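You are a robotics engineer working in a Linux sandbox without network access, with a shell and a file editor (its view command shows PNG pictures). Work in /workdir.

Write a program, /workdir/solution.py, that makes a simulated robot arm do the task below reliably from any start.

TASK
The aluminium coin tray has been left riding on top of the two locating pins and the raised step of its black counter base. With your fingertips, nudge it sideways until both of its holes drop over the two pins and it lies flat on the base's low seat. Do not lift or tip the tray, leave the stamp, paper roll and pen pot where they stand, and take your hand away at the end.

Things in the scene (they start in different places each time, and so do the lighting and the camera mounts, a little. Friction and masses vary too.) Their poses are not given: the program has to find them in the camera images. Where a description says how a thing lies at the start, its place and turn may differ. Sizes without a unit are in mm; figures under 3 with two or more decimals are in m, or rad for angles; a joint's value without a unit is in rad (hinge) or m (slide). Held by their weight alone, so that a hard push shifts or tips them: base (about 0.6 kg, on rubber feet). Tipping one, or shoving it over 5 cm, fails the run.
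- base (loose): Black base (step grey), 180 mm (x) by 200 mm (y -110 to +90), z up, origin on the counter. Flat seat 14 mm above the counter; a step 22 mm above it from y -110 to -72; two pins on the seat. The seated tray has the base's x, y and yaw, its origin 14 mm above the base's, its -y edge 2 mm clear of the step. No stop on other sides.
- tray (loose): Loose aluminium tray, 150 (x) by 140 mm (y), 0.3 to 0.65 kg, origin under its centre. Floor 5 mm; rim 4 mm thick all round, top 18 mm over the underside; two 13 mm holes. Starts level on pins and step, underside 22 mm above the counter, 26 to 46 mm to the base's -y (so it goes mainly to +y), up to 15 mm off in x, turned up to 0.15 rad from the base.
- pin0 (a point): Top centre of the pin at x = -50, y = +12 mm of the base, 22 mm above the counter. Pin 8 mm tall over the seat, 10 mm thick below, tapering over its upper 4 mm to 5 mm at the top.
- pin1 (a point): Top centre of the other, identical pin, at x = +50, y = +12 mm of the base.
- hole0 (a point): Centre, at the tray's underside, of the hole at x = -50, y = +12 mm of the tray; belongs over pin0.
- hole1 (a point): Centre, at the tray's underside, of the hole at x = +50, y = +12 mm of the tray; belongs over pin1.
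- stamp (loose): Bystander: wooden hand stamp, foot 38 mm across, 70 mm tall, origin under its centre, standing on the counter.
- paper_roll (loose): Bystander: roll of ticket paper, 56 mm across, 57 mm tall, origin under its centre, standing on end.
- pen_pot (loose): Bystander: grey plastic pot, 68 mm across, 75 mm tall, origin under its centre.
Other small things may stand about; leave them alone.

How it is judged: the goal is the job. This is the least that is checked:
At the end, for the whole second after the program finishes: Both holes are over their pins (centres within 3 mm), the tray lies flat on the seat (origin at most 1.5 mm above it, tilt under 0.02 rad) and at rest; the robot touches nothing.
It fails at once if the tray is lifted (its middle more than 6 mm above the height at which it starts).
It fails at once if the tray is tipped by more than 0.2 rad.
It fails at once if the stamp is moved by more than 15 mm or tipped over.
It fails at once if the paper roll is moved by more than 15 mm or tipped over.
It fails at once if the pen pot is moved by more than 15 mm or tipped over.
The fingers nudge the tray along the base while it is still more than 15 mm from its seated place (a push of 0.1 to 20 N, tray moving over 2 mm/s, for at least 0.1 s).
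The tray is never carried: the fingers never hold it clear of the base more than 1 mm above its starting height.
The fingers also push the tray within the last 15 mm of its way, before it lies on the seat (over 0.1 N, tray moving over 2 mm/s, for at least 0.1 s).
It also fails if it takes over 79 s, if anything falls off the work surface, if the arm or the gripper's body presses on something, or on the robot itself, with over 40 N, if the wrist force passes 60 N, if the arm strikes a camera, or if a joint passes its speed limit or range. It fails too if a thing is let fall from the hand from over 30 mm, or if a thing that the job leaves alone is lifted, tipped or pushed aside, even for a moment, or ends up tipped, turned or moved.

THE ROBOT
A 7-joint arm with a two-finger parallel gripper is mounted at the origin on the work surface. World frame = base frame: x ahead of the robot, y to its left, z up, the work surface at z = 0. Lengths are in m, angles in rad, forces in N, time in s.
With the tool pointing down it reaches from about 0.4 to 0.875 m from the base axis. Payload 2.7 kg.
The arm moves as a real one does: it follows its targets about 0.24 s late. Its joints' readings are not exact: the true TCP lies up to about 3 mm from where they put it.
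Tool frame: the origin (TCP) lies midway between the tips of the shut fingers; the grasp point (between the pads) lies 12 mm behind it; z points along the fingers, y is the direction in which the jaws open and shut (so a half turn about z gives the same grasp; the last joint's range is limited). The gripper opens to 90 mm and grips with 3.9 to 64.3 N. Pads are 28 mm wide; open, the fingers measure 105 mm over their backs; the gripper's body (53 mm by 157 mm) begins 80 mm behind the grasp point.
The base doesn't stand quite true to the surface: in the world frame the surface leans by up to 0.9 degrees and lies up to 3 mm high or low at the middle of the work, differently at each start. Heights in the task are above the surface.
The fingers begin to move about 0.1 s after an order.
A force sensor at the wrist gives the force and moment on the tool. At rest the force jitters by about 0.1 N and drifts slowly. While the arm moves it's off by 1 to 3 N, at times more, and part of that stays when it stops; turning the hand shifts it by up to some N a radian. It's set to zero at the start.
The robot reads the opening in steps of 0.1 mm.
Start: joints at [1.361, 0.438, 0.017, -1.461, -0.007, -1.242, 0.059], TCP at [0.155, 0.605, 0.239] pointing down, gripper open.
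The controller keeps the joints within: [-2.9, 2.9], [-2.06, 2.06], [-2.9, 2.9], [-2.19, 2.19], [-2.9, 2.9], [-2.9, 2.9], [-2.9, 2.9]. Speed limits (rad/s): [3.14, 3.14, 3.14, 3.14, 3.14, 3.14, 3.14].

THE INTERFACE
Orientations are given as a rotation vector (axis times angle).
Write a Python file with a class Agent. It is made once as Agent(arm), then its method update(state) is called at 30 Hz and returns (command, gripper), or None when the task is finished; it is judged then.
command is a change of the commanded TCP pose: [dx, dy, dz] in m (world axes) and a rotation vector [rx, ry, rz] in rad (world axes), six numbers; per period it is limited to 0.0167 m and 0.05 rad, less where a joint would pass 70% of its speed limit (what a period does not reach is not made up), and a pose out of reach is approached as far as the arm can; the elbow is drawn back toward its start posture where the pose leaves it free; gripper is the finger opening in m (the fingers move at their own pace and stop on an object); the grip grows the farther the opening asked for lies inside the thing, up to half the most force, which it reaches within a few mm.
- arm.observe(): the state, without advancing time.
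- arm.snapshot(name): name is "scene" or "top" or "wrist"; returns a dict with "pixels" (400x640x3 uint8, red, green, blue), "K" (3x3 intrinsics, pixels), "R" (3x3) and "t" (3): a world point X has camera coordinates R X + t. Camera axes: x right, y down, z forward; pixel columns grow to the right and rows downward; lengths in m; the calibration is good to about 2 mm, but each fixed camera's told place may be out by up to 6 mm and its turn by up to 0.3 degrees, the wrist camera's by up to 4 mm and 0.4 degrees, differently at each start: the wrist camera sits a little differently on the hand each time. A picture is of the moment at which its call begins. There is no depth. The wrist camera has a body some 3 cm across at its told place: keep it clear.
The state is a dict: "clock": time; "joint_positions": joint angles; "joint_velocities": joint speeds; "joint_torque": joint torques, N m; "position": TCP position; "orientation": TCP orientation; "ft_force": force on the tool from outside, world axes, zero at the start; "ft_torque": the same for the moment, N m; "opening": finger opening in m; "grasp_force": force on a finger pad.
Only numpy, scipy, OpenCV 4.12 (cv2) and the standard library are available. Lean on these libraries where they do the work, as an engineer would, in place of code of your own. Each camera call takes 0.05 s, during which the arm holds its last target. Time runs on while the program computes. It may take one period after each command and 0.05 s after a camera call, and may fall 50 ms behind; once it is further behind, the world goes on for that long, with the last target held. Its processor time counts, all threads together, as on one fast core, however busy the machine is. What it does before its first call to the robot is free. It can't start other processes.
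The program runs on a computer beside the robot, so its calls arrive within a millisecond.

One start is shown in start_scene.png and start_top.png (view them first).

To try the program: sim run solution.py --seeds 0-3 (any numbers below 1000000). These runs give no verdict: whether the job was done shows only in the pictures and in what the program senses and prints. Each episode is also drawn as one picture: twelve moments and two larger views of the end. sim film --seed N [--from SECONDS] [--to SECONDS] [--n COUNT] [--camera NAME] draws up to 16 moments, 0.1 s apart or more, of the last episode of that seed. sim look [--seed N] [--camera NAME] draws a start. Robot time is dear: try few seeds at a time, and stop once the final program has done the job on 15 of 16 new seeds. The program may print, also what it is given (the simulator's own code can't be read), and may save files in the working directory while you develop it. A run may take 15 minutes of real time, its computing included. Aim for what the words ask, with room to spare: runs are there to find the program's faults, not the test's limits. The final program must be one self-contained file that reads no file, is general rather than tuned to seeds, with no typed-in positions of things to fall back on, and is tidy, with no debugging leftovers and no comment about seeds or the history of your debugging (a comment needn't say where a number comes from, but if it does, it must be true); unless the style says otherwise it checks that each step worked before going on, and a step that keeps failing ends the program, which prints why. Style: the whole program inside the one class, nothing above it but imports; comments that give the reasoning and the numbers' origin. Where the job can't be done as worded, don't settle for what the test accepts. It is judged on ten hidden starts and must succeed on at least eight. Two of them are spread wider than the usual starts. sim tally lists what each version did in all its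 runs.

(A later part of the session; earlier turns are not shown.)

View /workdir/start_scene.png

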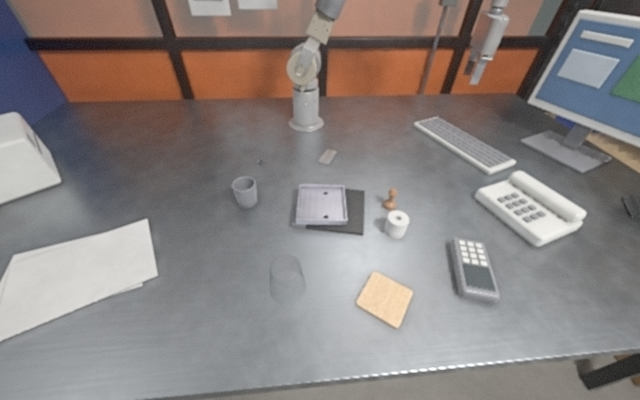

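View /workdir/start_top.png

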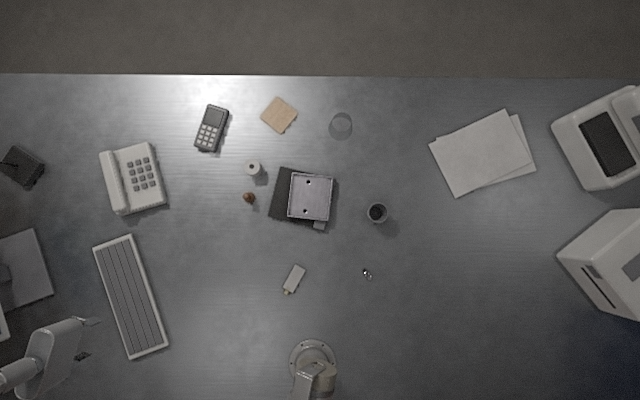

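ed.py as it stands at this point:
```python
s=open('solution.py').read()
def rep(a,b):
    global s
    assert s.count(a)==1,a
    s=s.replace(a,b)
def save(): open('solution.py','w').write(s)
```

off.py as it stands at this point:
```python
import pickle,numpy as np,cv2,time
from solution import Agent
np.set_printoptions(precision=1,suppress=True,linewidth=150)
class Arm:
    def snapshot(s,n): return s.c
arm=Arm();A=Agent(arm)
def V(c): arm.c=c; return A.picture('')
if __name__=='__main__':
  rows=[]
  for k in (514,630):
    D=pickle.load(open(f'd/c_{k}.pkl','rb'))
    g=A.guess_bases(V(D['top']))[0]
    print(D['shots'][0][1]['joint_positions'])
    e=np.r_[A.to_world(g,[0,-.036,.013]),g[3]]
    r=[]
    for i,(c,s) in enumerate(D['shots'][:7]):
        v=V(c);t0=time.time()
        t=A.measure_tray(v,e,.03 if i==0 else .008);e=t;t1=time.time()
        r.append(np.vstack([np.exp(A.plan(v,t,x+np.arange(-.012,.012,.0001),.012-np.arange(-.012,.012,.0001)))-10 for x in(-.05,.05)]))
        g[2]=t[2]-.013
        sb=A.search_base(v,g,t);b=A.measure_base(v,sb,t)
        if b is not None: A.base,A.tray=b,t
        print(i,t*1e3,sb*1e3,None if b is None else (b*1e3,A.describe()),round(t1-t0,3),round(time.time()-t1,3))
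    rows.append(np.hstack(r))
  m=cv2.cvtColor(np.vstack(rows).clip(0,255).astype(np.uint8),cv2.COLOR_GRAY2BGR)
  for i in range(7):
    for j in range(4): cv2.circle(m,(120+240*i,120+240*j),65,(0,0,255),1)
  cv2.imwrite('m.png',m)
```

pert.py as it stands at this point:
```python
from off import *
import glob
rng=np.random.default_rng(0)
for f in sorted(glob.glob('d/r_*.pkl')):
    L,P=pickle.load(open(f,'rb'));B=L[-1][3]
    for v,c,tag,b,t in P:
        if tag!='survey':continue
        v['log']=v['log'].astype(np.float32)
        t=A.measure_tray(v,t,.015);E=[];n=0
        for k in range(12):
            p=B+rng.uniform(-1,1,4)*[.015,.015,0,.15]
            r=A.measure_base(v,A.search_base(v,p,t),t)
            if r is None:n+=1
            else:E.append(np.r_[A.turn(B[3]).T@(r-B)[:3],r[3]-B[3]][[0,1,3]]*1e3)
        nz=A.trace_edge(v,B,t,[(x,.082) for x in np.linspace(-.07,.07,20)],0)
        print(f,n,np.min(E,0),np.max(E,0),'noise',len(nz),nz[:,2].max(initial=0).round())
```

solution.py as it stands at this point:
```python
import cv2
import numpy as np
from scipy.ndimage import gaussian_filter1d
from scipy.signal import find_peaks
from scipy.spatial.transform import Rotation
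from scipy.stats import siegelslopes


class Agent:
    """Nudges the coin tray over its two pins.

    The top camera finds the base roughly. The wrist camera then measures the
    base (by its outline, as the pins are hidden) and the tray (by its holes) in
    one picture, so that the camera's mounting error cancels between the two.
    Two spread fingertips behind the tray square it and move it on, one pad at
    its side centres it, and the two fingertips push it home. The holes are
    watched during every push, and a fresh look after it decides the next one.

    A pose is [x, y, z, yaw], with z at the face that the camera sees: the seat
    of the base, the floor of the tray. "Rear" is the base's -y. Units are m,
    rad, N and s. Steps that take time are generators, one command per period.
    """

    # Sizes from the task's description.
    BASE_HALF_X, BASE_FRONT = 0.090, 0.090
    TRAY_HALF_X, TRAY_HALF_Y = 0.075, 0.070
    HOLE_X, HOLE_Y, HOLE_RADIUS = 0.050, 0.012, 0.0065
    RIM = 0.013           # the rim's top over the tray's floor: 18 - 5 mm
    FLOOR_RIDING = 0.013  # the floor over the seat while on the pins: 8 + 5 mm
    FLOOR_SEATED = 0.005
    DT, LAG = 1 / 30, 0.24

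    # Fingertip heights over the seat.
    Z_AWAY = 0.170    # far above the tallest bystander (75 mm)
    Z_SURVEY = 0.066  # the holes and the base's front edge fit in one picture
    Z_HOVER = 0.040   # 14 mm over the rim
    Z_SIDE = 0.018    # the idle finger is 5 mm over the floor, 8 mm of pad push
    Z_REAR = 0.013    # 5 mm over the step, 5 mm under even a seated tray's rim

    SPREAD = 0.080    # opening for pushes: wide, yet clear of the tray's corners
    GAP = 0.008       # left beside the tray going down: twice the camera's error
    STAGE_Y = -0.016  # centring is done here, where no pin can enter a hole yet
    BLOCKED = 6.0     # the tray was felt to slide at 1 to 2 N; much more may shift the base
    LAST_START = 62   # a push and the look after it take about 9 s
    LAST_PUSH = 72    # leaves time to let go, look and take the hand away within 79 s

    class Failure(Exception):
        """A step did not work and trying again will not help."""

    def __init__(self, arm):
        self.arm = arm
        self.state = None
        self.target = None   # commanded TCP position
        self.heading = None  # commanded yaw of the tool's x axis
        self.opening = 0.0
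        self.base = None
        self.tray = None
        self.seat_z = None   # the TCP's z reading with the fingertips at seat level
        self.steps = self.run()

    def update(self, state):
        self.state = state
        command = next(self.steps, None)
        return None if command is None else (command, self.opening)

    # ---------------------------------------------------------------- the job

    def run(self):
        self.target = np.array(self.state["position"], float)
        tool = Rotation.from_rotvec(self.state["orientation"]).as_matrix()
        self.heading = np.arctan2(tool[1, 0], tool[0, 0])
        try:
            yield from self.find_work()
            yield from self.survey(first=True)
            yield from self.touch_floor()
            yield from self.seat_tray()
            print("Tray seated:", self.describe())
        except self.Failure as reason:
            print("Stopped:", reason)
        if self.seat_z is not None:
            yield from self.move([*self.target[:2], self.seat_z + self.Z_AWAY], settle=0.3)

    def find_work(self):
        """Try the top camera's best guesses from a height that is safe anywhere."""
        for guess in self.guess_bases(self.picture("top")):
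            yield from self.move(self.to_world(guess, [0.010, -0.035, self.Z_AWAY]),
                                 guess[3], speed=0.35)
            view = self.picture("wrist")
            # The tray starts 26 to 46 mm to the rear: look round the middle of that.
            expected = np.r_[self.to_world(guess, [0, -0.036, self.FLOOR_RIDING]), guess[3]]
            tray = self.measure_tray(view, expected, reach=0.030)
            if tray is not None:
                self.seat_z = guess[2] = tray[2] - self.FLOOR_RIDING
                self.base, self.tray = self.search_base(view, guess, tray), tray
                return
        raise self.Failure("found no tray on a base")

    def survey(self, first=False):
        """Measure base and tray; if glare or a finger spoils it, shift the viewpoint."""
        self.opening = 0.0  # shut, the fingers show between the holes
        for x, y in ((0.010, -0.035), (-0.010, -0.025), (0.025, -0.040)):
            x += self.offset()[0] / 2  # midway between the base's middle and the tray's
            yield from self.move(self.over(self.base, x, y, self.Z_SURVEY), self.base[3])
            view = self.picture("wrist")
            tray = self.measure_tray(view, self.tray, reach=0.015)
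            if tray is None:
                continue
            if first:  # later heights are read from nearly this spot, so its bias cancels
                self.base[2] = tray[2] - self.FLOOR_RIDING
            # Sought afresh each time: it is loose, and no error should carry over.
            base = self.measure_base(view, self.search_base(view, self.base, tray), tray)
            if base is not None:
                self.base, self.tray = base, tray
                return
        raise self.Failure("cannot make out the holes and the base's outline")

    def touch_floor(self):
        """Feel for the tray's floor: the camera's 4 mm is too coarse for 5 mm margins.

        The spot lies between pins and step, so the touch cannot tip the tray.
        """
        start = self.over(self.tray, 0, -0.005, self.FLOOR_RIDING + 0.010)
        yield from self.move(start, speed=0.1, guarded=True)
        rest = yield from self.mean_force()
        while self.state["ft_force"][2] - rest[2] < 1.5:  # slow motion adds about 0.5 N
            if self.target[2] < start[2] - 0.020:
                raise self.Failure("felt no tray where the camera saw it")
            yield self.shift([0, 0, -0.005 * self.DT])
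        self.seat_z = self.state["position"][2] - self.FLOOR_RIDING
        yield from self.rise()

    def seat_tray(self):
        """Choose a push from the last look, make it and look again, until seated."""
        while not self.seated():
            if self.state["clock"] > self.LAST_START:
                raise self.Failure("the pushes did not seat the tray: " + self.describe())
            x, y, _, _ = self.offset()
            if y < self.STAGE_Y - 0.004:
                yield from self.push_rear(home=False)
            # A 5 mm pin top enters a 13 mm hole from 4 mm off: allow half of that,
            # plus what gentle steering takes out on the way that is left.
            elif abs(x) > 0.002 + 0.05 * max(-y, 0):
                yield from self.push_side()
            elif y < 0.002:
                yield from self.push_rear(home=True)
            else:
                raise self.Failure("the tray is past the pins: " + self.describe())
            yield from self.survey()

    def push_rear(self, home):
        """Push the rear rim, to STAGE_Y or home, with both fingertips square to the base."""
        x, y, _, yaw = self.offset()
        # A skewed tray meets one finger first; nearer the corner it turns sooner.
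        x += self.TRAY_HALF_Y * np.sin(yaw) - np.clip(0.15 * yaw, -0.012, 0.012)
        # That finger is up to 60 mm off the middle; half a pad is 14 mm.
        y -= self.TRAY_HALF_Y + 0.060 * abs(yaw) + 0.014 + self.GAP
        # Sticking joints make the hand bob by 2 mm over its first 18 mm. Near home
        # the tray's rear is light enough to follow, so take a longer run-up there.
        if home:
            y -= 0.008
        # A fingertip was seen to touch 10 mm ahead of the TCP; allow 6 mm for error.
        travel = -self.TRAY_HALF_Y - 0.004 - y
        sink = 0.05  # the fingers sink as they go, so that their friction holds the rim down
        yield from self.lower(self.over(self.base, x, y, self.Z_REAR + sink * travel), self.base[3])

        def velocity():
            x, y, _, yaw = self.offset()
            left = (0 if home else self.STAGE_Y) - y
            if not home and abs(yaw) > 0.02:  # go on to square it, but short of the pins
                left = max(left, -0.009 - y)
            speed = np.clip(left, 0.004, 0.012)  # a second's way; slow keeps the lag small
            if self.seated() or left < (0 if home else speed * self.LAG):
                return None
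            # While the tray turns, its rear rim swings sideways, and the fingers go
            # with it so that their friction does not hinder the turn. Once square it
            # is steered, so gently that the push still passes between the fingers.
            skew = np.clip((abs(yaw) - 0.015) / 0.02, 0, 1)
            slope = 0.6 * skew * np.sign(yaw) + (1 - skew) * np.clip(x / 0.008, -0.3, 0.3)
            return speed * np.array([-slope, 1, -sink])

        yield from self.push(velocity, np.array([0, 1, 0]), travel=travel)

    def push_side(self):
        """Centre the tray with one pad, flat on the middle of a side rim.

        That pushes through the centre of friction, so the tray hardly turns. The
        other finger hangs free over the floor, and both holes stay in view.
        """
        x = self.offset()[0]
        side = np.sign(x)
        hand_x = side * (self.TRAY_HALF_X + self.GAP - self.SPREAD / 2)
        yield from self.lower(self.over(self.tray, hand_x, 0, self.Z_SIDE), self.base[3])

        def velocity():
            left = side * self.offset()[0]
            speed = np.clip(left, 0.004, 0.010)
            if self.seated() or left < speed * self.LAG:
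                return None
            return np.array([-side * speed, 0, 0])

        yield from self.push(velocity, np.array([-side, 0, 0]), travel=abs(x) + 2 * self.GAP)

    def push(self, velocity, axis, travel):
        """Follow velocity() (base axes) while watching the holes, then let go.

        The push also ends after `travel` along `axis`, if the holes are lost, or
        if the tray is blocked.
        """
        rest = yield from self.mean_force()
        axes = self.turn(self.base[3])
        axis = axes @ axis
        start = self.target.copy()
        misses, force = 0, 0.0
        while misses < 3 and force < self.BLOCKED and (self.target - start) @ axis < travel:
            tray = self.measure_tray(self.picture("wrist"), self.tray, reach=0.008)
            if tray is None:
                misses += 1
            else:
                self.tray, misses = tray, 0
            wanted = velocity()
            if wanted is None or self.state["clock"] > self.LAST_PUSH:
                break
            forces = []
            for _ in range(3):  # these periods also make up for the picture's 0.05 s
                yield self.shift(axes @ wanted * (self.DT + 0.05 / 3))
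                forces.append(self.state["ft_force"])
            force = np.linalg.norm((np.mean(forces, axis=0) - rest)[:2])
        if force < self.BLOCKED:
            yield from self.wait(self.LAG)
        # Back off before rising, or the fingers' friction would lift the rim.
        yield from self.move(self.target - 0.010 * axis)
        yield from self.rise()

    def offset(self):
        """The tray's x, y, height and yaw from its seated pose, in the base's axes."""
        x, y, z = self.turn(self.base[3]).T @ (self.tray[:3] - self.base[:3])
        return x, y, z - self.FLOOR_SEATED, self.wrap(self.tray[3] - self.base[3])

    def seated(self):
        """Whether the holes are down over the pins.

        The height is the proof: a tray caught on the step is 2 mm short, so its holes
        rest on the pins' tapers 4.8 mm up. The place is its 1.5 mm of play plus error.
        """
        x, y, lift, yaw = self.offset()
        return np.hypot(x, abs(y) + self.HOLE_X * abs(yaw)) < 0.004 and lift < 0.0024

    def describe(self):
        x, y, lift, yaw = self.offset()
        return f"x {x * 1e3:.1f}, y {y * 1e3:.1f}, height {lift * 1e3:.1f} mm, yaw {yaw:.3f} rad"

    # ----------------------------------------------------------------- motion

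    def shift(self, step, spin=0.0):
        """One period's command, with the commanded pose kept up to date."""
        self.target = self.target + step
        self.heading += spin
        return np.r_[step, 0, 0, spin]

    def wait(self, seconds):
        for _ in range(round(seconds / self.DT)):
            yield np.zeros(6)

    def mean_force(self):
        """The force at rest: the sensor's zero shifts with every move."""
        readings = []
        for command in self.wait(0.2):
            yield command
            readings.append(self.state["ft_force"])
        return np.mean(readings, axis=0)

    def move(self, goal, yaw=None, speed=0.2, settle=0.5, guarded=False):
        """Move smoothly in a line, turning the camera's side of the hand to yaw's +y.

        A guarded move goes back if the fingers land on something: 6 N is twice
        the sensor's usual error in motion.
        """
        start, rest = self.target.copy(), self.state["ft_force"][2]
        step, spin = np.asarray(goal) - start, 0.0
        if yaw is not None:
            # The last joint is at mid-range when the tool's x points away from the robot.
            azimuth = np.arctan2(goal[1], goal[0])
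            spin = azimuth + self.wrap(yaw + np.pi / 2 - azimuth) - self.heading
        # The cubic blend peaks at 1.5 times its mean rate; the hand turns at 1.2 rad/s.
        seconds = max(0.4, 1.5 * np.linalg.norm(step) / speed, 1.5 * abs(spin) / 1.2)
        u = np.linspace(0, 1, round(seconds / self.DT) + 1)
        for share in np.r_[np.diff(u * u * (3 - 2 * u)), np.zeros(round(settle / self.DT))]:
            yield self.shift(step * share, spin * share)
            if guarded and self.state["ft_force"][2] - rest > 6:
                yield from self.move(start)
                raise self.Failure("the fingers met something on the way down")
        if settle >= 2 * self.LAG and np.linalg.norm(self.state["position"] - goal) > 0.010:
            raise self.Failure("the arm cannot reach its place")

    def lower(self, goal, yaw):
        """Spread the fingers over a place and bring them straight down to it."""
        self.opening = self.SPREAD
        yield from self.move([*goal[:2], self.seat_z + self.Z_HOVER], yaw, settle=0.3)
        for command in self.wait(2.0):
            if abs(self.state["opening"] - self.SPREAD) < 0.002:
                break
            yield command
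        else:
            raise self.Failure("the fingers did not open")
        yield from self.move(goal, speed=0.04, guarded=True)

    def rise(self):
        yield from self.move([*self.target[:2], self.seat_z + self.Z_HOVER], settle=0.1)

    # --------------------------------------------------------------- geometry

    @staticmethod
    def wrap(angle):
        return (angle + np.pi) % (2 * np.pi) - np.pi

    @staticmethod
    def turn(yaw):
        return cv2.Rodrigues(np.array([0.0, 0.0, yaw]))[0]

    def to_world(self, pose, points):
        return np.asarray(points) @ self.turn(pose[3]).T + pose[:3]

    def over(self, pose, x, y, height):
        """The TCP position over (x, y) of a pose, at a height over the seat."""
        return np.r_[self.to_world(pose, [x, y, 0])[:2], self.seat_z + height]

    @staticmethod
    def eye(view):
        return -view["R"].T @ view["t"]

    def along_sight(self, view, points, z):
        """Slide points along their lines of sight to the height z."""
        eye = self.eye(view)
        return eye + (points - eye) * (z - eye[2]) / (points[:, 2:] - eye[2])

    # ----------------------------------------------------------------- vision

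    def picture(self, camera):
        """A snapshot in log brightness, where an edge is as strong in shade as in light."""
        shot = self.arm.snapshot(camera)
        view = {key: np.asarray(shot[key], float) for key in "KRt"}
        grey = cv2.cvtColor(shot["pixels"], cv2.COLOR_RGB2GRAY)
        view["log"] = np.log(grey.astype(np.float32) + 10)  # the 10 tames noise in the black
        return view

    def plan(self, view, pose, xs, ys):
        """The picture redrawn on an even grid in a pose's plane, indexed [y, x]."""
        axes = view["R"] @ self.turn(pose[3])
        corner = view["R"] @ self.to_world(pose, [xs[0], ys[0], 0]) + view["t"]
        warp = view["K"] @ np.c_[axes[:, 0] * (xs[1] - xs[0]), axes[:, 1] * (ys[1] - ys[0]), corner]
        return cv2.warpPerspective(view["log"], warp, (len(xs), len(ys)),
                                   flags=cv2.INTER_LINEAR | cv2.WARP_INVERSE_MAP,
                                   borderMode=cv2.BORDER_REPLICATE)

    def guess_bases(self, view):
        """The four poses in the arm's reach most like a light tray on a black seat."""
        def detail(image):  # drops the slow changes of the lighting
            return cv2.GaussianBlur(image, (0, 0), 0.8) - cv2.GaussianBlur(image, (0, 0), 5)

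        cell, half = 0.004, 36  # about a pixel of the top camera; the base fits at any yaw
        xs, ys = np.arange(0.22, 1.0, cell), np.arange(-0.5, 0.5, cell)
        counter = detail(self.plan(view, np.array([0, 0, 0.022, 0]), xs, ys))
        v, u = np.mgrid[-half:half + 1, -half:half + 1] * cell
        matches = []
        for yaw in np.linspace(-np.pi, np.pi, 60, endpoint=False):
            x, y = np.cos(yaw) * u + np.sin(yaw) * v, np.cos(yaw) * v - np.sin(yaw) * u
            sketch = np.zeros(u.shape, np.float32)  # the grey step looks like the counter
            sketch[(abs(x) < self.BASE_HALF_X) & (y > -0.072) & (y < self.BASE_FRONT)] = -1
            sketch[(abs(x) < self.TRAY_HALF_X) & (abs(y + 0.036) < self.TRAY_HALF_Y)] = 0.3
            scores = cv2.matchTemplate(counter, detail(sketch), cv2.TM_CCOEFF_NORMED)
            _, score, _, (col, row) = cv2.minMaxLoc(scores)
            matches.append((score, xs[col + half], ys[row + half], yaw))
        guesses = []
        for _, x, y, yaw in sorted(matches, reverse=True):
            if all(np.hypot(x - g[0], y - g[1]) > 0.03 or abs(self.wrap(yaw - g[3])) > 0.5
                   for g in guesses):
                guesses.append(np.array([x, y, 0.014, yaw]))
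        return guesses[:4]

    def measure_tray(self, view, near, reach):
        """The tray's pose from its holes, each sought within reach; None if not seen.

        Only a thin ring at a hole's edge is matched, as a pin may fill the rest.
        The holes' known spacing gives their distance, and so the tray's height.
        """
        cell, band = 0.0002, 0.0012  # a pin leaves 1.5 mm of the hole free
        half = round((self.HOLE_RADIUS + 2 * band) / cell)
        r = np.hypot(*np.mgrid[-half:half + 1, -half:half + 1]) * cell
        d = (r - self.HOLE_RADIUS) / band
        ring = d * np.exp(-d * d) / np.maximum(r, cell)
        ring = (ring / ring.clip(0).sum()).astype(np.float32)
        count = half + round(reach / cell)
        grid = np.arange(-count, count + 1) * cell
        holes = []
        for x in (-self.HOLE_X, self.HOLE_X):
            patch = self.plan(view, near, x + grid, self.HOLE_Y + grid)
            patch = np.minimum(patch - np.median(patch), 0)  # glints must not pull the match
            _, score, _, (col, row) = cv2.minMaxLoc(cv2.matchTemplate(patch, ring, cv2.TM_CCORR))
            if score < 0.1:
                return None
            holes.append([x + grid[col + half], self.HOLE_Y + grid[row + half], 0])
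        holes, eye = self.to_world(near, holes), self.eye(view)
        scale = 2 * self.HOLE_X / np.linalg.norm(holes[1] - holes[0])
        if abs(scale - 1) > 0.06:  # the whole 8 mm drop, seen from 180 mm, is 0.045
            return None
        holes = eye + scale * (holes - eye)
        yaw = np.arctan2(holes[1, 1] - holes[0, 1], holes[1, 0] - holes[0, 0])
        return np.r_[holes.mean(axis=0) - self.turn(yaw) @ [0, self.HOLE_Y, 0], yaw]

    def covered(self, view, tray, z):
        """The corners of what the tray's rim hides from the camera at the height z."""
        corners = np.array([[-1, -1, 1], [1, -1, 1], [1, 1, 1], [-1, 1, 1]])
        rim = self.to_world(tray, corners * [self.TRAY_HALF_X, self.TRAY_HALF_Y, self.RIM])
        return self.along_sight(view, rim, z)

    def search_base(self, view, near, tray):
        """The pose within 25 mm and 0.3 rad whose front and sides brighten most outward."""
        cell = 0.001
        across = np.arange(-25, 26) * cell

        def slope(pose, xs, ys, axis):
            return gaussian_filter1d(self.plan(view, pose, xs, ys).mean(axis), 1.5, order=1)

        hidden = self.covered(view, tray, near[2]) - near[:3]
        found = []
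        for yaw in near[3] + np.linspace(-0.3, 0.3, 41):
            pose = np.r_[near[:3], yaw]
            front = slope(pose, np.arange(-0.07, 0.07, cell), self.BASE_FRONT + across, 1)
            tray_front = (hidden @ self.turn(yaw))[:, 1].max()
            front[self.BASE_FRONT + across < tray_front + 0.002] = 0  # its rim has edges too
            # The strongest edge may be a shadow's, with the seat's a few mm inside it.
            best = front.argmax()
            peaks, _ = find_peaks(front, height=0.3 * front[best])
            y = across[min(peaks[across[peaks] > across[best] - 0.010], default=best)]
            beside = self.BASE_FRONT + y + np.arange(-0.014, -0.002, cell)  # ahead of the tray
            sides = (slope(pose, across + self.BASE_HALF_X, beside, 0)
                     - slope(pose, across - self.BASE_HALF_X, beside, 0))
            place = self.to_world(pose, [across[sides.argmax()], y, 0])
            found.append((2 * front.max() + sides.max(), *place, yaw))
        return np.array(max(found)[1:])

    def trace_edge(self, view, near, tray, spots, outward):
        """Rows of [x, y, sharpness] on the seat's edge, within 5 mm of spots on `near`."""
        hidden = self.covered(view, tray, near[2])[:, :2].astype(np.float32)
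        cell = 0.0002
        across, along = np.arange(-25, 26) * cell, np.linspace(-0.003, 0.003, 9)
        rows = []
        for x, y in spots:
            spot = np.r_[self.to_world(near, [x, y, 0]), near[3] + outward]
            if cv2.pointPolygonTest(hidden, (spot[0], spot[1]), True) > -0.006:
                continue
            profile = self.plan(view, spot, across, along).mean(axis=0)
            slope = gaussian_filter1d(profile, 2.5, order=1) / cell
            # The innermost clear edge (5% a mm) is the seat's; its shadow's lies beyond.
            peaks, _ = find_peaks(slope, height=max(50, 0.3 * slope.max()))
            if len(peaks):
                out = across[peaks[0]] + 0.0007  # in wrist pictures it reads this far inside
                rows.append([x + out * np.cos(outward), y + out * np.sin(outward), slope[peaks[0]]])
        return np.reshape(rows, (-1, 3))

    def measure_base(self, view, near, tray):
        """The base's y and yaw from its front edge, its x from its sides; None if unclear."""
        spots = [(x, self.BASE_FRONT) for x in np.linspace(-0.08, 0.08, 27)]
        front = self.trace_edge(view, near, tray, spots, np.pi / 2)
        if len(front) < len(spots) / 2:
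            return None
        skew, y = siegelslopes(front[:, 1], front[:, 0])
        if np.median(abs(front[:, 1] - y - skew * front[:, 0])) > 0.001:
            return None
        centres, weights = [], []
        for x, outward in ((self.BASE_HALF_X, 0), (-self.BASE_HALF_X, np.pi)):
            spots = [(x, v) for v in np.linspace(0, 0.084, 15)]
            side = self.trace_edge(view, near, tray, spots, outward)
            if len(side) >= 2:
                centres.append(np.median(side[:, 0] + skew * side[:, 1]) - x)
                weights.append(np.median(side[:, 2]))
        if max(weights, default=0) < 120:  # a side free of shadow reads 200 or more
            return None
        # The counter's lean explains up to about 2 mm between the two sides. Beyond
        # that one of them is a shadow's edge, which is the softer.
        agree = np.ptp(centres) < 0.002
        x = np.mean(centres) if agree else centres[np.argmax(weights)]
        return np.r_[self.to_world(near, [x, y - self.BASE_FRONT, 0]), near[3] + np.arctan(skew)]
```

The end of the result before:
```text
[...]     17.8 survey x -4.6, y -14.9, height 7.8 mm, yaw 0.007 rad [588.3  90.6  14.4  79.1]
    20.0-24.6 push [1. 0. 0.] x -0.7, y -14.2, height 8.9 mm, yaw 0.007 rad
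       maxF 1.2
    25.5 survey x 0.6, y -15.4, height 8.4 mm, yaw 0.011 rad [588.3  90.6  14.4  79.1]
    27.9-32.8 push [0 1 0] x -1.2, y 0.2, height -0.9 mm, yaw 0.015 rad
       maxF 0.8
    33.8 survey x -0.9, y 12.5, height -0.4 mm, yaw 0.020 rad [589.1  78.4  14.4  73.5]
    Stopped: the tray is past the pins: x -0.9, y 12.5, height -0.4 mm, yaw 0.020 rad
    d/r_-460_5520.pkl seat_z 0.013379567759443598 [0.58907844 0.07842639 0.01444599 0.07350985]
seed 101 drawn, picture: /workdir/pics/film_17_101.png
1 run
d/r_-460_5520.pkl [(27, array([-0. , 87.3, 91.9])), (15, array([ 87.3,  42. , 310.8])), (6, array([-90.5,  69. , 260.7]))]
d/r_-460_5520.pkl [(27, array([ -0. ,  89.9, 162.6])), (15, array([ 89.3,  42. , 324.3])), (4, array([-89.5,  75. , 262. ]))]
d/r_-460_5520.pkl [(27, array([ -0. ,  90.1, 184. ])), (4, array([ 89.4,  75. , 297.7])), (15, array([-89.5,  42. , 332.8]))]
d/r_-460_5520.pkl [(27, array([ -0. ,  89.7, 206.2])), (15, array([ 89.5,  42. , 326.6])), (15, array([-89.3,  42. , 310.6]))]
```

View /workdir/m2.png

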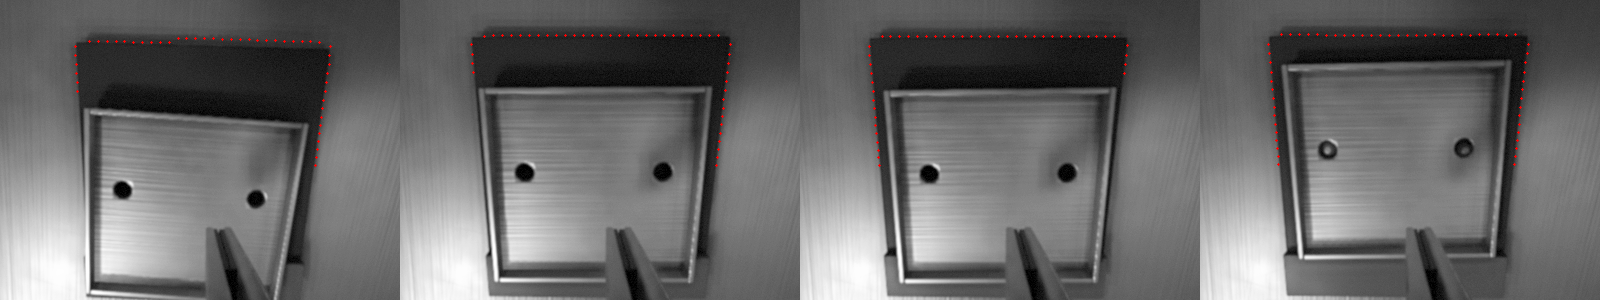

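```bash
cd /workdir; python3 - <<'E'
import ed
from ed import rep
rep("self.search_base(view, guess, tray)","self.search_base(view, guess, tray, first=True)")
rep("self.search_base(view, self.base, tray)","self.search_base(view, self.base, tray, first)")
rep("search_base(self, view, near, tray)","search_base(self, view, near, tray, first)")
rep("# Sought afresh each time: it is loose, and no error should carry over.","# The base is loose, so it is sought widely each time before the fine fit.")
a=ed.s.index("            tray_front = ");b=ed.s.index("            beside = ")
ed.s=ed.s[:a]+'''            # The tray's rim has edges too, and so has its shadow (seen up to 15 mm long),
            # which can be left out only while the tray is still far back.
            clear = (hidden @ self.turn(yaw))[:, 1].max() + (0.020 if first else 0.002)
            front[self.BASE_FRONT + across < clear] = 0
            best = front.argmax()
            peaks, _ = find_peaks(front, height=0.3 * front[best])
            if first:  # the strongest edge may be the base's shadow's, just beyond its own
                edge = min(peaks[across[peaks] > across[best] - 0.010], default=best)
            else:
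                edge = min(peaks, key=lambda peak: abs(across[peak]), default=best)
            y = across[edge]
'''+ed.s[b:]
ed.save()
E
cat > pert.py <<'E'
from off import *
import glob
rng=np.random.default_rng(0)
for f in sorted(glob.glob('d/r_*.pkl')):
    L,P=pickle.load(open(f,'rb'));S=[p for p in P if p[2]=='survey'];B=S[1][3]
    for i,(v,c,tag,b,t) in enumerate([P[1][:4]+(S[0][4],)]+S):
        v['log']=v['log'].astype(np.float32)
        t=A.measure_tray(v,t,.015);E=[];n=0
        if t is None: print('no tray');continue
        for k in range(12):
            p=B+rng.uniform(-1,1,4)*[.015,.015 if i<2 else .002,0,.15]
            if i>=2: p[:3]+=A.to_world(np.r_[p[:3],B[3]],[0,.09,0])-A.to_world(p,[0,.09,0])
            r=A.search_base(v,p,t,i<2)
            if i: r=A.measure_base(v,r,t)
            if r is None:n+=1
            else:E.append(np.r_[A.turn(B[3]).T@(r-B)[:3],r[3]-B[3]][[0,1,3]]*1e3)
        print(f,i,n,*((np.min(E,0),np.max(E,0)) if E else ()))
E
python3 pert.py
```

```text
d/r_-143_5769.pkl 0 0 [ -1.2   1.9 -15.8] [1.1 2.9 7.7]
d/r_-143_5769.pkl 1 0 [-0.1 -0.  -0.8] [0.  0.  0.8]
d/r_-143_5769.pkl 2 0 [-0.3 -0.1  1.1] [ 0.  -0.   3.7]
d/r_-143_5769.pkl 3 0 [-0.2 -0.4 -0.5] [ 0.4 -0.3  3.1]
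d/r_-143_5769.pkl 4 0 [-0.4  0.2 -0.5] [-0.2  0.2  1.5]
d/r_-143_5769.pkl 5 0 [-0.3 -0.2 -2.2] [-0.2 -0.1  0.2]
d/r_-191_5619.pkl 0 0 [-1.3 -0.8 -5. ] [0.2 0.  8.2]
d/r_-191_5619.pkl 1 0 [ 0.  -0.1  0. ] [0.1 0.1 3.8]
d/r_-191_5619.pkl 2 0 [-0.  -0.1  0.1] [ 0.2 -0.   2.3]
d/r_-191_5619.pkl 3 0 [ 0.6 -0.2 -1.4] [ 1.  -0.1  4. ]
d/r_-191_5619.pkl 4 0 [ 0.5 -0.1  0.9] [ 0.6 -0.   1.6]
d/r_-262_5536.pkl 0 0 [ -0.5  -0.9 -10.6] [ 1.8  0.3 14.8]
d/r_-262_5536.pkl 1 0 [-0.1 -0.  -2.4] [0.1 0.1 0.6]
d/r_-262_5536.pkl 2 0 [ 0.4 -1.   7.6] [ 0.7 -0.7 13.1]
d/r_-262_5536.pkl 3 0 [ 0.1  0.  -1.9] [ 0.2  0.1 -0.1]
d/r_-262_5536.pkl 4 0 [-0.2 -0.  -4.5] [ 0.   0.  -0.7]
d/r_-305_5591.pkl 0 0 [-0.  -2.2 -9.1] [ 1.8 -1.2  6.7]
d/r_-305_5591.pkl 1 0 [-0.1 -0.6 -3.1] [ 0.2 -0.4  2.8]
d/r_-305_5591.pkl 2 0 [-0.4 -0.7 -6.8] [ 0.4 -0.3  5.5]
d/r_-305_5591.pkl 3 0 [-1.  -0.6 -1.7] [ 0.1 -0.3  7. ]
d/r_-305_5591.pkl 4 0 [-0.3 -0.7 -3.5] [ 0.3 -0.2  6.7]
d/r_-376_5621.pkl 0 0 [ 0.1 -0.5  1.4] [ 1.1  0.1 14.1]
d/r_-376_5621.pkl 1 0 [-0.1 -0.  -1.2] [0.1 0.1 1.9]
d/r_-376_5621.pkl 2 0 [ 0.  -0.1 -0.8] [0.2 0.1 1.5]
d/r_-376_5621.pkl 3 0 [-0.4 -0.1 -1.4] [-0.1  0.1  0.2]
d/r_-411_5743.pkl 0 0 [-0.5 -0.7 -5.6] [0.5 0.2 8.3]
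d/r_-411_5743.pkl 1 0 [-0.4 -0.1 -4.1] [-0.   0.1 -0.4]
d/r_-411_5743.pkl 2 0 [-0.3 -0.1 -1.2] [-0.2 -0.   0.2]
d/r_-411_5743.pkl 3 0 [-1.6 -0.1 -3.7] [-0.1 -0.  -1.6]
d/r_-411_5743.pkl 4 0 [-1.4 -0.1 -1.7] [ 1.3 -0.   0.5]
d/r_-460_5520.pkl 0 0 [ -0.7   4.7 -13.4] [ 2.2  5.4 22.5]
d/r_-460_5520.pkl 1 0 [-0.1  0.  -1.1] [0.1 0.1 0.7]
d/r_-460_5520.pkl 2 0 [-0.2 -0.1 -1.5] [-0.1 -0.   0.6]
d/r_-460_5520.pkl 3 0 [-0.2 -0.2 -0.7] [-0.1 -0.   1.4]
d/r_-460_5520.pkl 4 3 [ -1.3  -0.3 -16.5] [-0.   0.9  2. ]
d/r_52_5519.pkl 0 0 [-0.1 -0.6 -0.5] [ 1.6  0.2 14.9]
d/r_52_5519.pkl 1 0 [-0.4  0.1 -6.4] [0.1 0.4 1. ]
d/r_52_5519.pkl 2 0 [ 0.   0.3 -2.9] [ 0.2  0.4 -0.6]
d/r_52_5519.pkl 3 0 [-0.5  0.2 -6. ] [-0.3  0.3 -3.7]
```

```bash
cd /workdir; sim run solution.py --seeds 200-205
```

```text
seed 200: ran (28.83 s)
  peaks (forces smoothed over 0.04 s; joint_speed as a share of its limit): {'wrist_N': 5.31, 'joint_speed': 0.26}
  printed:
    Tray seated: x -0.6, y 0.3, height 0.2 mm, yaw 0.015 rad
seed 201: ran (28.1 s)
  peaks (forces smoothed over 0.04 s; joint_speed as a share of its limit): {'wrist_N': 6.38, 'joint_speed': 0.3}
  printed:
    Tray seated: x -1.0, y 0.7, height 0.1 mm, yaw 0.004 rad
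seed 202: ran (37.8 s)
  peaks (forces smoothed over 0.04 s; joint_speed as a share of its limit): {'wrist_N': 7.91, 'joint_speed': 0.33}
  printed:
    Tray seated: x -0.8, y 0.8, height 1.0 mm, yaw 0.008 rad
seed 203: ran (27.32 s)
  peaks (forces smoothed over 0.04 s; joint_speed as a share of its limit): {'wrist_N': 8.25, 'joint_speed': 0.28}
  printed:
    Tray seated: x -0.6, y 1.1, height -0.3 mm, yaw -0.002 rad
seed 204: ran (36.92 s)
  peaks (forces smoothed over 0.04 s; joint_speed as a share of its limit): {'wrist_N': 5.55, 'joint_speed': 0.24}
  printed:
    Tray seated: x 0.4, y 1.2, height -0.5 mm, yaw -0.006 rad
seed 205: ran (29.53 s)
  peaks (forces smoothed over 0.04 s; joint_speed as a share of its limit): {'wrist_N': 4.67, 'joint_speed': 0.22}
  printed:
    Tray seated: x -1.3, y 1.7, height -1.1 mm, yaw -0.003 rad
seed 200 drawn, picture: /workdir/pics/film_23_200.png
seed 201 drawn, picture: /workdir/pics/film_23_201.png
seed 202 drawn, picture: /workdir/pics/film_23_202.png
seed 203 drawn, picture: /workdir/pics/film_23_203.png
seed 204 drawn, picture: /workdir/pics/film_23_204.png
seed 205 drawn, picture: /workdir/pics/film_23_205.png
6 run
```

```bash
cd /workdir; sim run solution.py --seeds 206-215 | grep -v drawn; python3 -c "
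import cv2,numpy as np,glob
F=[cv2.imread(glob.glob(f'pics/film_*_{s}.png')[0]) for s in range(200,216)]
a=[f[700:1000,130:500] for f in F]
cv2.imwrite('m.png',np.vstack([np.hstack(a[i:i+4]) for i in range(0,16,4)]))
a=[cv2.resize(np.hstack([f[75:175,85:225],f[300:400,85+300:225+300],f[525:625,985:1125]]),None,fx=1.5,fy=1.5) for f in F]+[np.zeros((150,630,3),np.uint8)]*2
cv2.imwrite('m2.png',np.vstack([np.hstack(a[i:i+3]) for i in range(0,18,3)]))"
```

View /workdir/m.png

View /workdir/m2.png

```text
seed 206: ran (37.42 s)
  peaks (forces smoothed over 0.04 s; joint_speed as a share of its limit): {'wrist_N': 7.06, 'joint_speed': 0.3}
  printed:
    Tray seated: x -0.9, y 0.7, height 0.1 mm, yaw 0.011 rad
seed 207: ran (35.47 s)
  peaks (forces smoothed over 0.04 s; joint_speed as a share of its limit): {'wrist_N': 5.78, 'joint_speed': 0.29}
  printed:
    Tray seated: x 0.6, y 1.0, height 0.2 mm, yaw -0.002 rad
seed 208: ran (37.1 s)
  peaks (forces smoothed over 0.04 s; joint_speed as a share of its limit): {'wrist_N': 4.53, 'joint_speed': 0.29}
  printed:
    Tray seated: x -0.7, y 0.5, height 0.2 mm, yaw -0.011 rad
seed 209: ran (36.1 s)
  peaks (forces smoothed over 0.04 s; joint_speed as a share of its limit): {'wrist_N': 5.98, 'joint_speed': 0.23}
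  printed:
    Tray seated: x 0.8, y 1.6, height -0.8 mm, yaw 0.002 rad
seed 210: ran (35.3 s)
  peaks (forces smoothed over 0.04 s; joint_speed as a share of its limit): {'wrist_N': 6.41, 'joint_speed': 0.28}
  printed:
    Tray seated: x 0.4, y 1.1, height 0.0 mm, yaw 0.000 rad
seed 211: ran (27.7 s)
  peaks (forces smoothed over 0.04 s; joint_speed as a share of its limit): {'wrist_N': 7.55, 'joint_speed': 0.32}
  printed:
    Tray seated: x -0.4, y 1.2, height 0.2 mm, yaw 0.002 rad
seed 212: ran (38.17 s)
  peaks (forces smoothed over 0.04 s; joint_speed as a share of its limit): {'wrist_N': 7.03, 'joint_speed': 0.35}
  printed:
    Tray seated: x -0.7, y 0.7, height -0.7 mm, yaw 0.011 rad
seed 213: ran (28.57 s)
  peaks (forces smoothed over 0.04 s; joint_speed as a share of its limit): {'wrist_N': 4.9, 'joint_speed': 0.25}
  printed:
    Tray seated: x -0.3, y 1.4, height -0.1 mm, yaw -0.002 rad
seed 214: ran (28.13 s)
  peaks (forces smoothed over 0.04 s; joint_speed as a share of its limit): {'wrist_N': 5.5, 'joint_speed': 0.32}
  printed:
    Tray seated: x -1.1, y 0.9, height 0.2 mm, yaw -0.012 rad
seed 215: ran (29.55 s)
  peaks (forces smoothed over 0.04 s; joint_speed as a share of its limit): {'wrist_N': 8.49, 'joint_speed': 0.37}
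  printed:
    Tray seated: x 1.5, y 1.7, height -1.2 mm, yaw 0.007 rad
10 run
```

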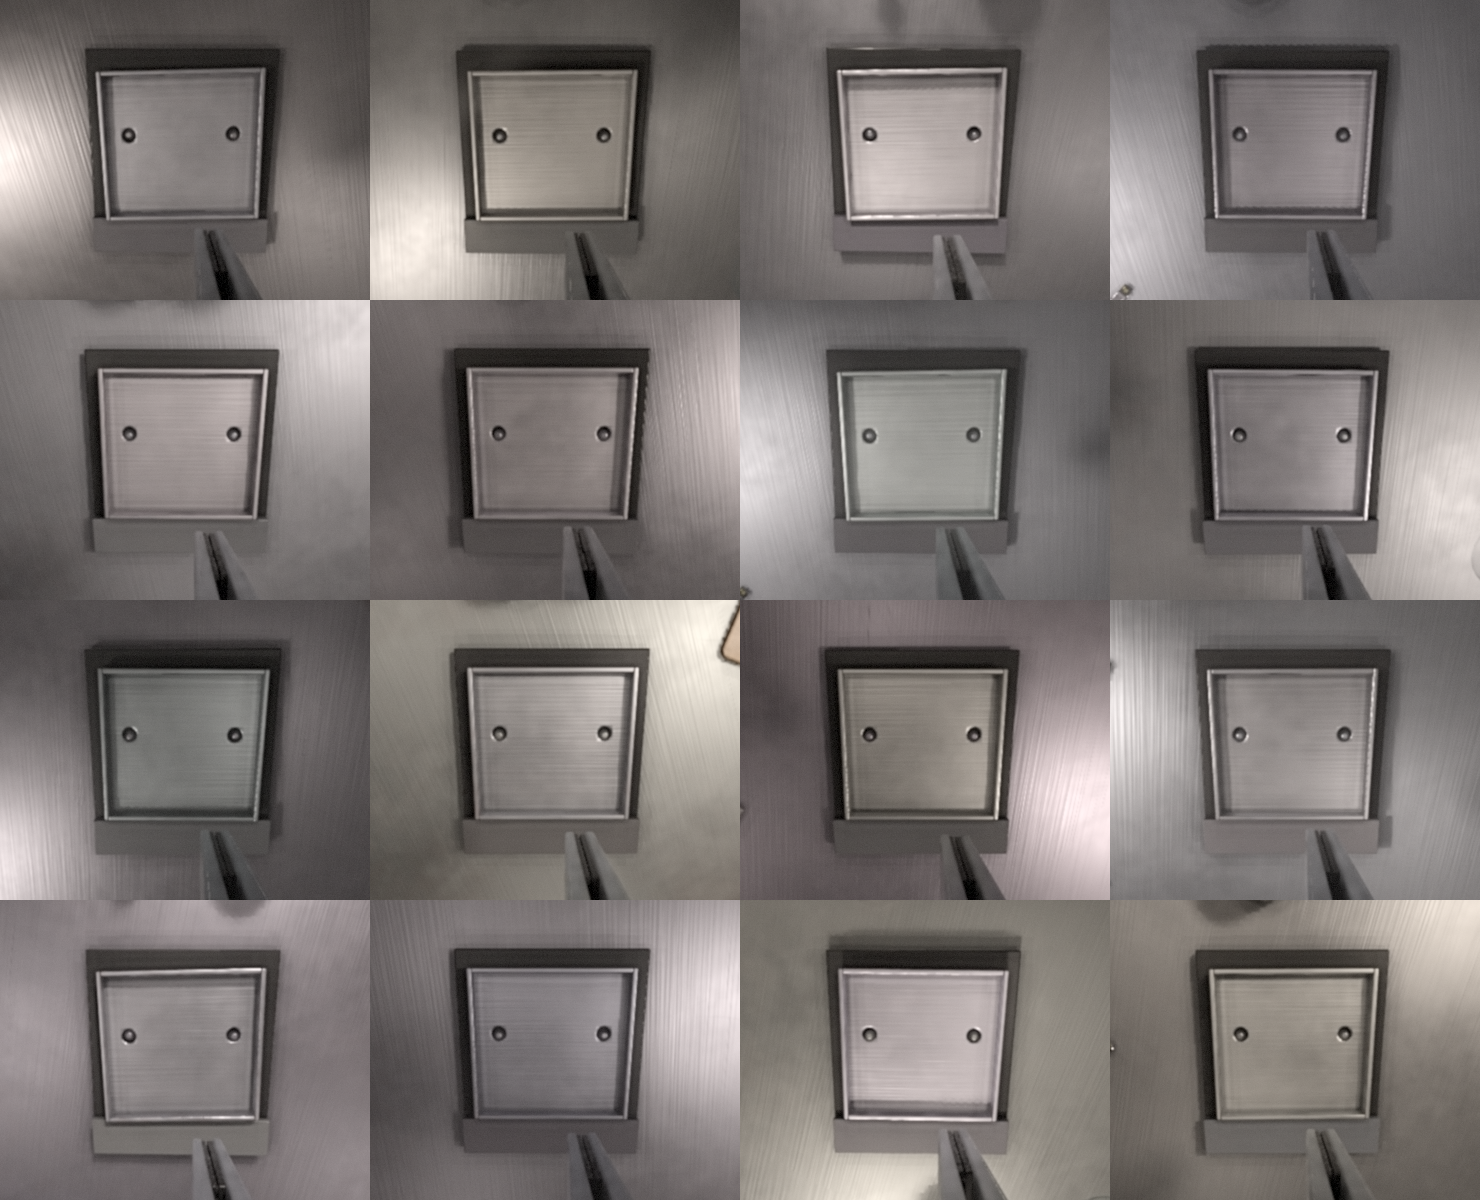

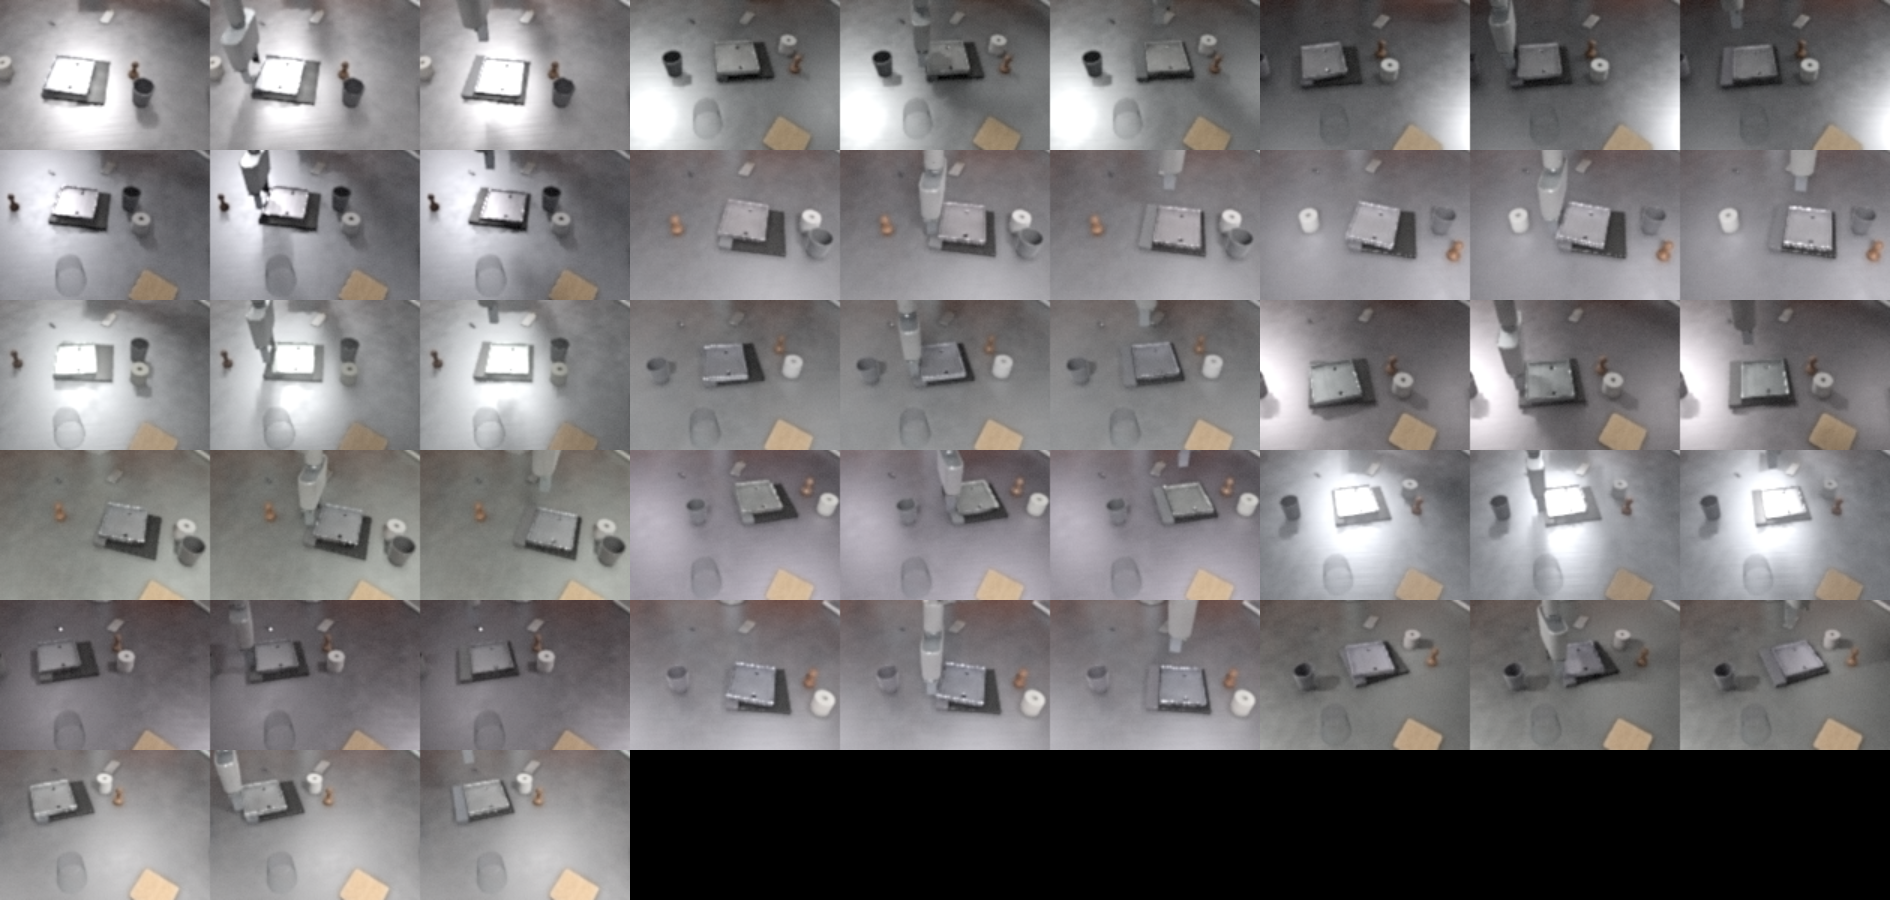

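```bash
cd /workdir; mkdir -p dev; mv an.py coarse.py dbg*.py ed.py miss.py off*.py p0.py p1.py pert.py sv.py m*.png d dev/; rm -rf __pycache__; sim tally; grep -niE 'seed|pickle|open\(|debug' solution.py; sed -n '/def covered/,$p' solution.py; ls
```

```text
version 1, p0.py: 1 runs, on seeds 1; peak wrist force 0 N, highest fall 0 mm, largest shift of a thing to be left alone 0 mm
version 2, p1.py: 2 runs, on seeds 1-2; peak wrist force 13 N, highest fall 0 mm, largest shift of a thing to be left alone 0 mm
version 3, dbg.py: 2 runs, on seeds 1-2; peak wrist force 7 N, highest fall 1 mm, largest shift of a thing to be left alone 0 mm
version 4, dbg.py: 4 runs, on seeds 5-8; peak wrist force 7 N, highest fall 1 mm, largest shift of a thing to be left alone 0 mm
version 5, miss.py: 2 runs, on seeds 3-4; peak wrist force 7 N, highest fall 0 mm, largest shift of a thing to be left alone 0 mm
version 6, miss.py: 1 runs, on seeds 4; peak wrist force 6 N, highest fall 1 mm, largest shift of a thing to be left alone 0 mm
version 7, solution.py: 4 runs, on seeds 100-103; peak wrist force 7 N, highest fall 1 mm, largest shift of a thing to be left alone 0 mm
version 8, dbg.py: 1 runs, on seeds 101; peak wrist force 5 N, highest fall 1 mm, largest shift of a thing to be left alone 0 mm
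version 9, solution.py as it stands: 16 runs, on seeds 200-215; peak wrist force 8 N, highest fall 1 mm, largest shift of a thing to be left alone 0 mm
    def covered(self, view, tray, z):
        """The corners of what the tray's rim hides from the camera at the height z."""
        corners = np.array([[-1, -1, 1], [1, -1, 1], [1, 1, 1], [-1, 1, 1]])
        rim = self.to_world(tray, corners * [self.TRAY_HALF_X, self.TRAY_HALF_Y, self.RIM])
        return self.along_sight(view, rim, z)

    def search_base(self, view, near, tray, first):
        """The pose within 25 mm and 0.3 rad whose front and sides brighten most outward."""
        cell = 0.001
        across = np.arange(-25, 26) * cell

        def slope(pose, xs, ys, axis):
            return gaussian_filter1d(self.plan(view, pose, xs, ys).mean(axis), 1.5, order=1)

        hidden = self.covered(view, tray, near[2]) - near[:3]
        found = []
        for yaw in near[3] + np.linspace(-0.3, 0.3, 41):
            pose = np.r_[near[:3], yaw]
            front = slope(pose, np.arange(-0.07, 0.07, cell), self.BASE_FRONT + across, 1)
            # The tray's rim has edges too, and so has its shadow (seen up to 15 mm long),
            # which can be left out only while the tray is still far back.
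            clear = (hidden @ self.turn(yaw))[:, 1].max() + (0.020 if first else 0.002)
            front[self.BASE_FRONT + across < clear] = 0
            best = front.argmax()
            peaks, _ = find_peaks(front, height=0.3 * front[best])
            if first:  # the strongest edge may be the base's shadow's, just beyond its own
                edge = min(peaks[across[peaks] > across[best] - 0.010], default=best)
            else:
                edge = min(peaks, key=lambda peak: abs(across[peak]), default=best)
            y = across[edge]
            beside = self.BASE_FRONT + y + np.arange(-0.014, -0.002, cell)  # ahead of the tray
            sides = (slope(pose, across + self.BASE_HALF_X, beside, 0)
                     - slope(pose, across - self.BASE_HALF_X, beside, 0))
            place = self.to_world(pose, [across[sides.argmax()], y, 0])
            found.append((2 * front.max() + sides.max(), *place, yaw))
        return np.array(max(found)[1:])

    def trace_edge(self, view, near, tray, spots, outward):
        """Rows of [x, y, sharpness] on the seat's edge, within 5 mm of spots on `near`."""
        hidden = self.covered(view, tray, near[2])[:, :2].astype(np.float32)
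        cell = 0.0002
        across, along = np.arange(-25, 26) * cell, np.linspace(-0.003, 0.003, 9)
        rows = []
        for x, y in spots:
            spot = np.r_[self.to_world(near, [x, y, 0]), near[3] + outward]
            if cv2.pointPolygonTest(hidden, (spot[0], spot[1]), True) > -0.006:
                continue
            profile = self.plan(view, spot, across, along).mean(axis=0)
            slope = gaussian_filter1d(profile, 2.5, order=1) / cell
            # The innermost clear edge (5% a mm) is the seat's; its shadow's lies beyond.
            peaks, _ = find_peaks(slope, height=max(50, 0.3 * slope.max()))
            if len(peaks):
                out = across[peaks[0]] + 0.0007  # in wrist pictures it reads this far inside
                rows.append([x + out * np.cos(outward), y + out * np.sin(outward), slope[peaks[0]]])
        return np.reshape(rows, (-1, 3))

    def measure_base(self, view, near, tray):
        """The base's y and yaw from its front edge, its x from its sides; None if unclear."""
        spots = [(x, self.BASE_FRONT) for x in np.linspace(-0.08, 0.08, 27)]
        front = self.trace_edge(view, near, tray, spots, np.pi / 2)
        if len(front) < len(spots) / 2:
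            return None
        skew, y = siegelslopes(front[:, 1], front[:, 0])
        if np.median(abs(front[:, 1] - y - skew * front[:, 0])) > 0.001:
            return None
        centres, weights = [], []
        for x, outward in ((self.BASE_HALF_X, 0), (-self.BASE_HALF_X, np.pi)):
            spots = [(x, v) for v in np.linspace(0, 0.084, 15)]
            side = self.trace_edge(view, near, tray, spots, outward)
            if len(side) >= 2:
                centres.append(np.median(side[:, 0] + skew * side[:, 1]) - x)
                weights.append(np.median(side[:, 2]))
        if max(weights, default=0) < 120:  # a side free of shadow reads 200 or more
            return None
        # The counter's lean explains up to about 2 mm between the two sides. Beyond
        # that one of them is a shadow's edge, which is the softer.
        agree = np.ptp(centres) < 0.002
        x = np.mean(centres) if agree else centres[np.argmax(weights)]
        return np.r_[self.to_world(near, [x, y - self.BASE_FRONT, 0]), near[3] + np.arctan(skew)]
dev
pics
solution.py
start_scene.png
start_top.png
```

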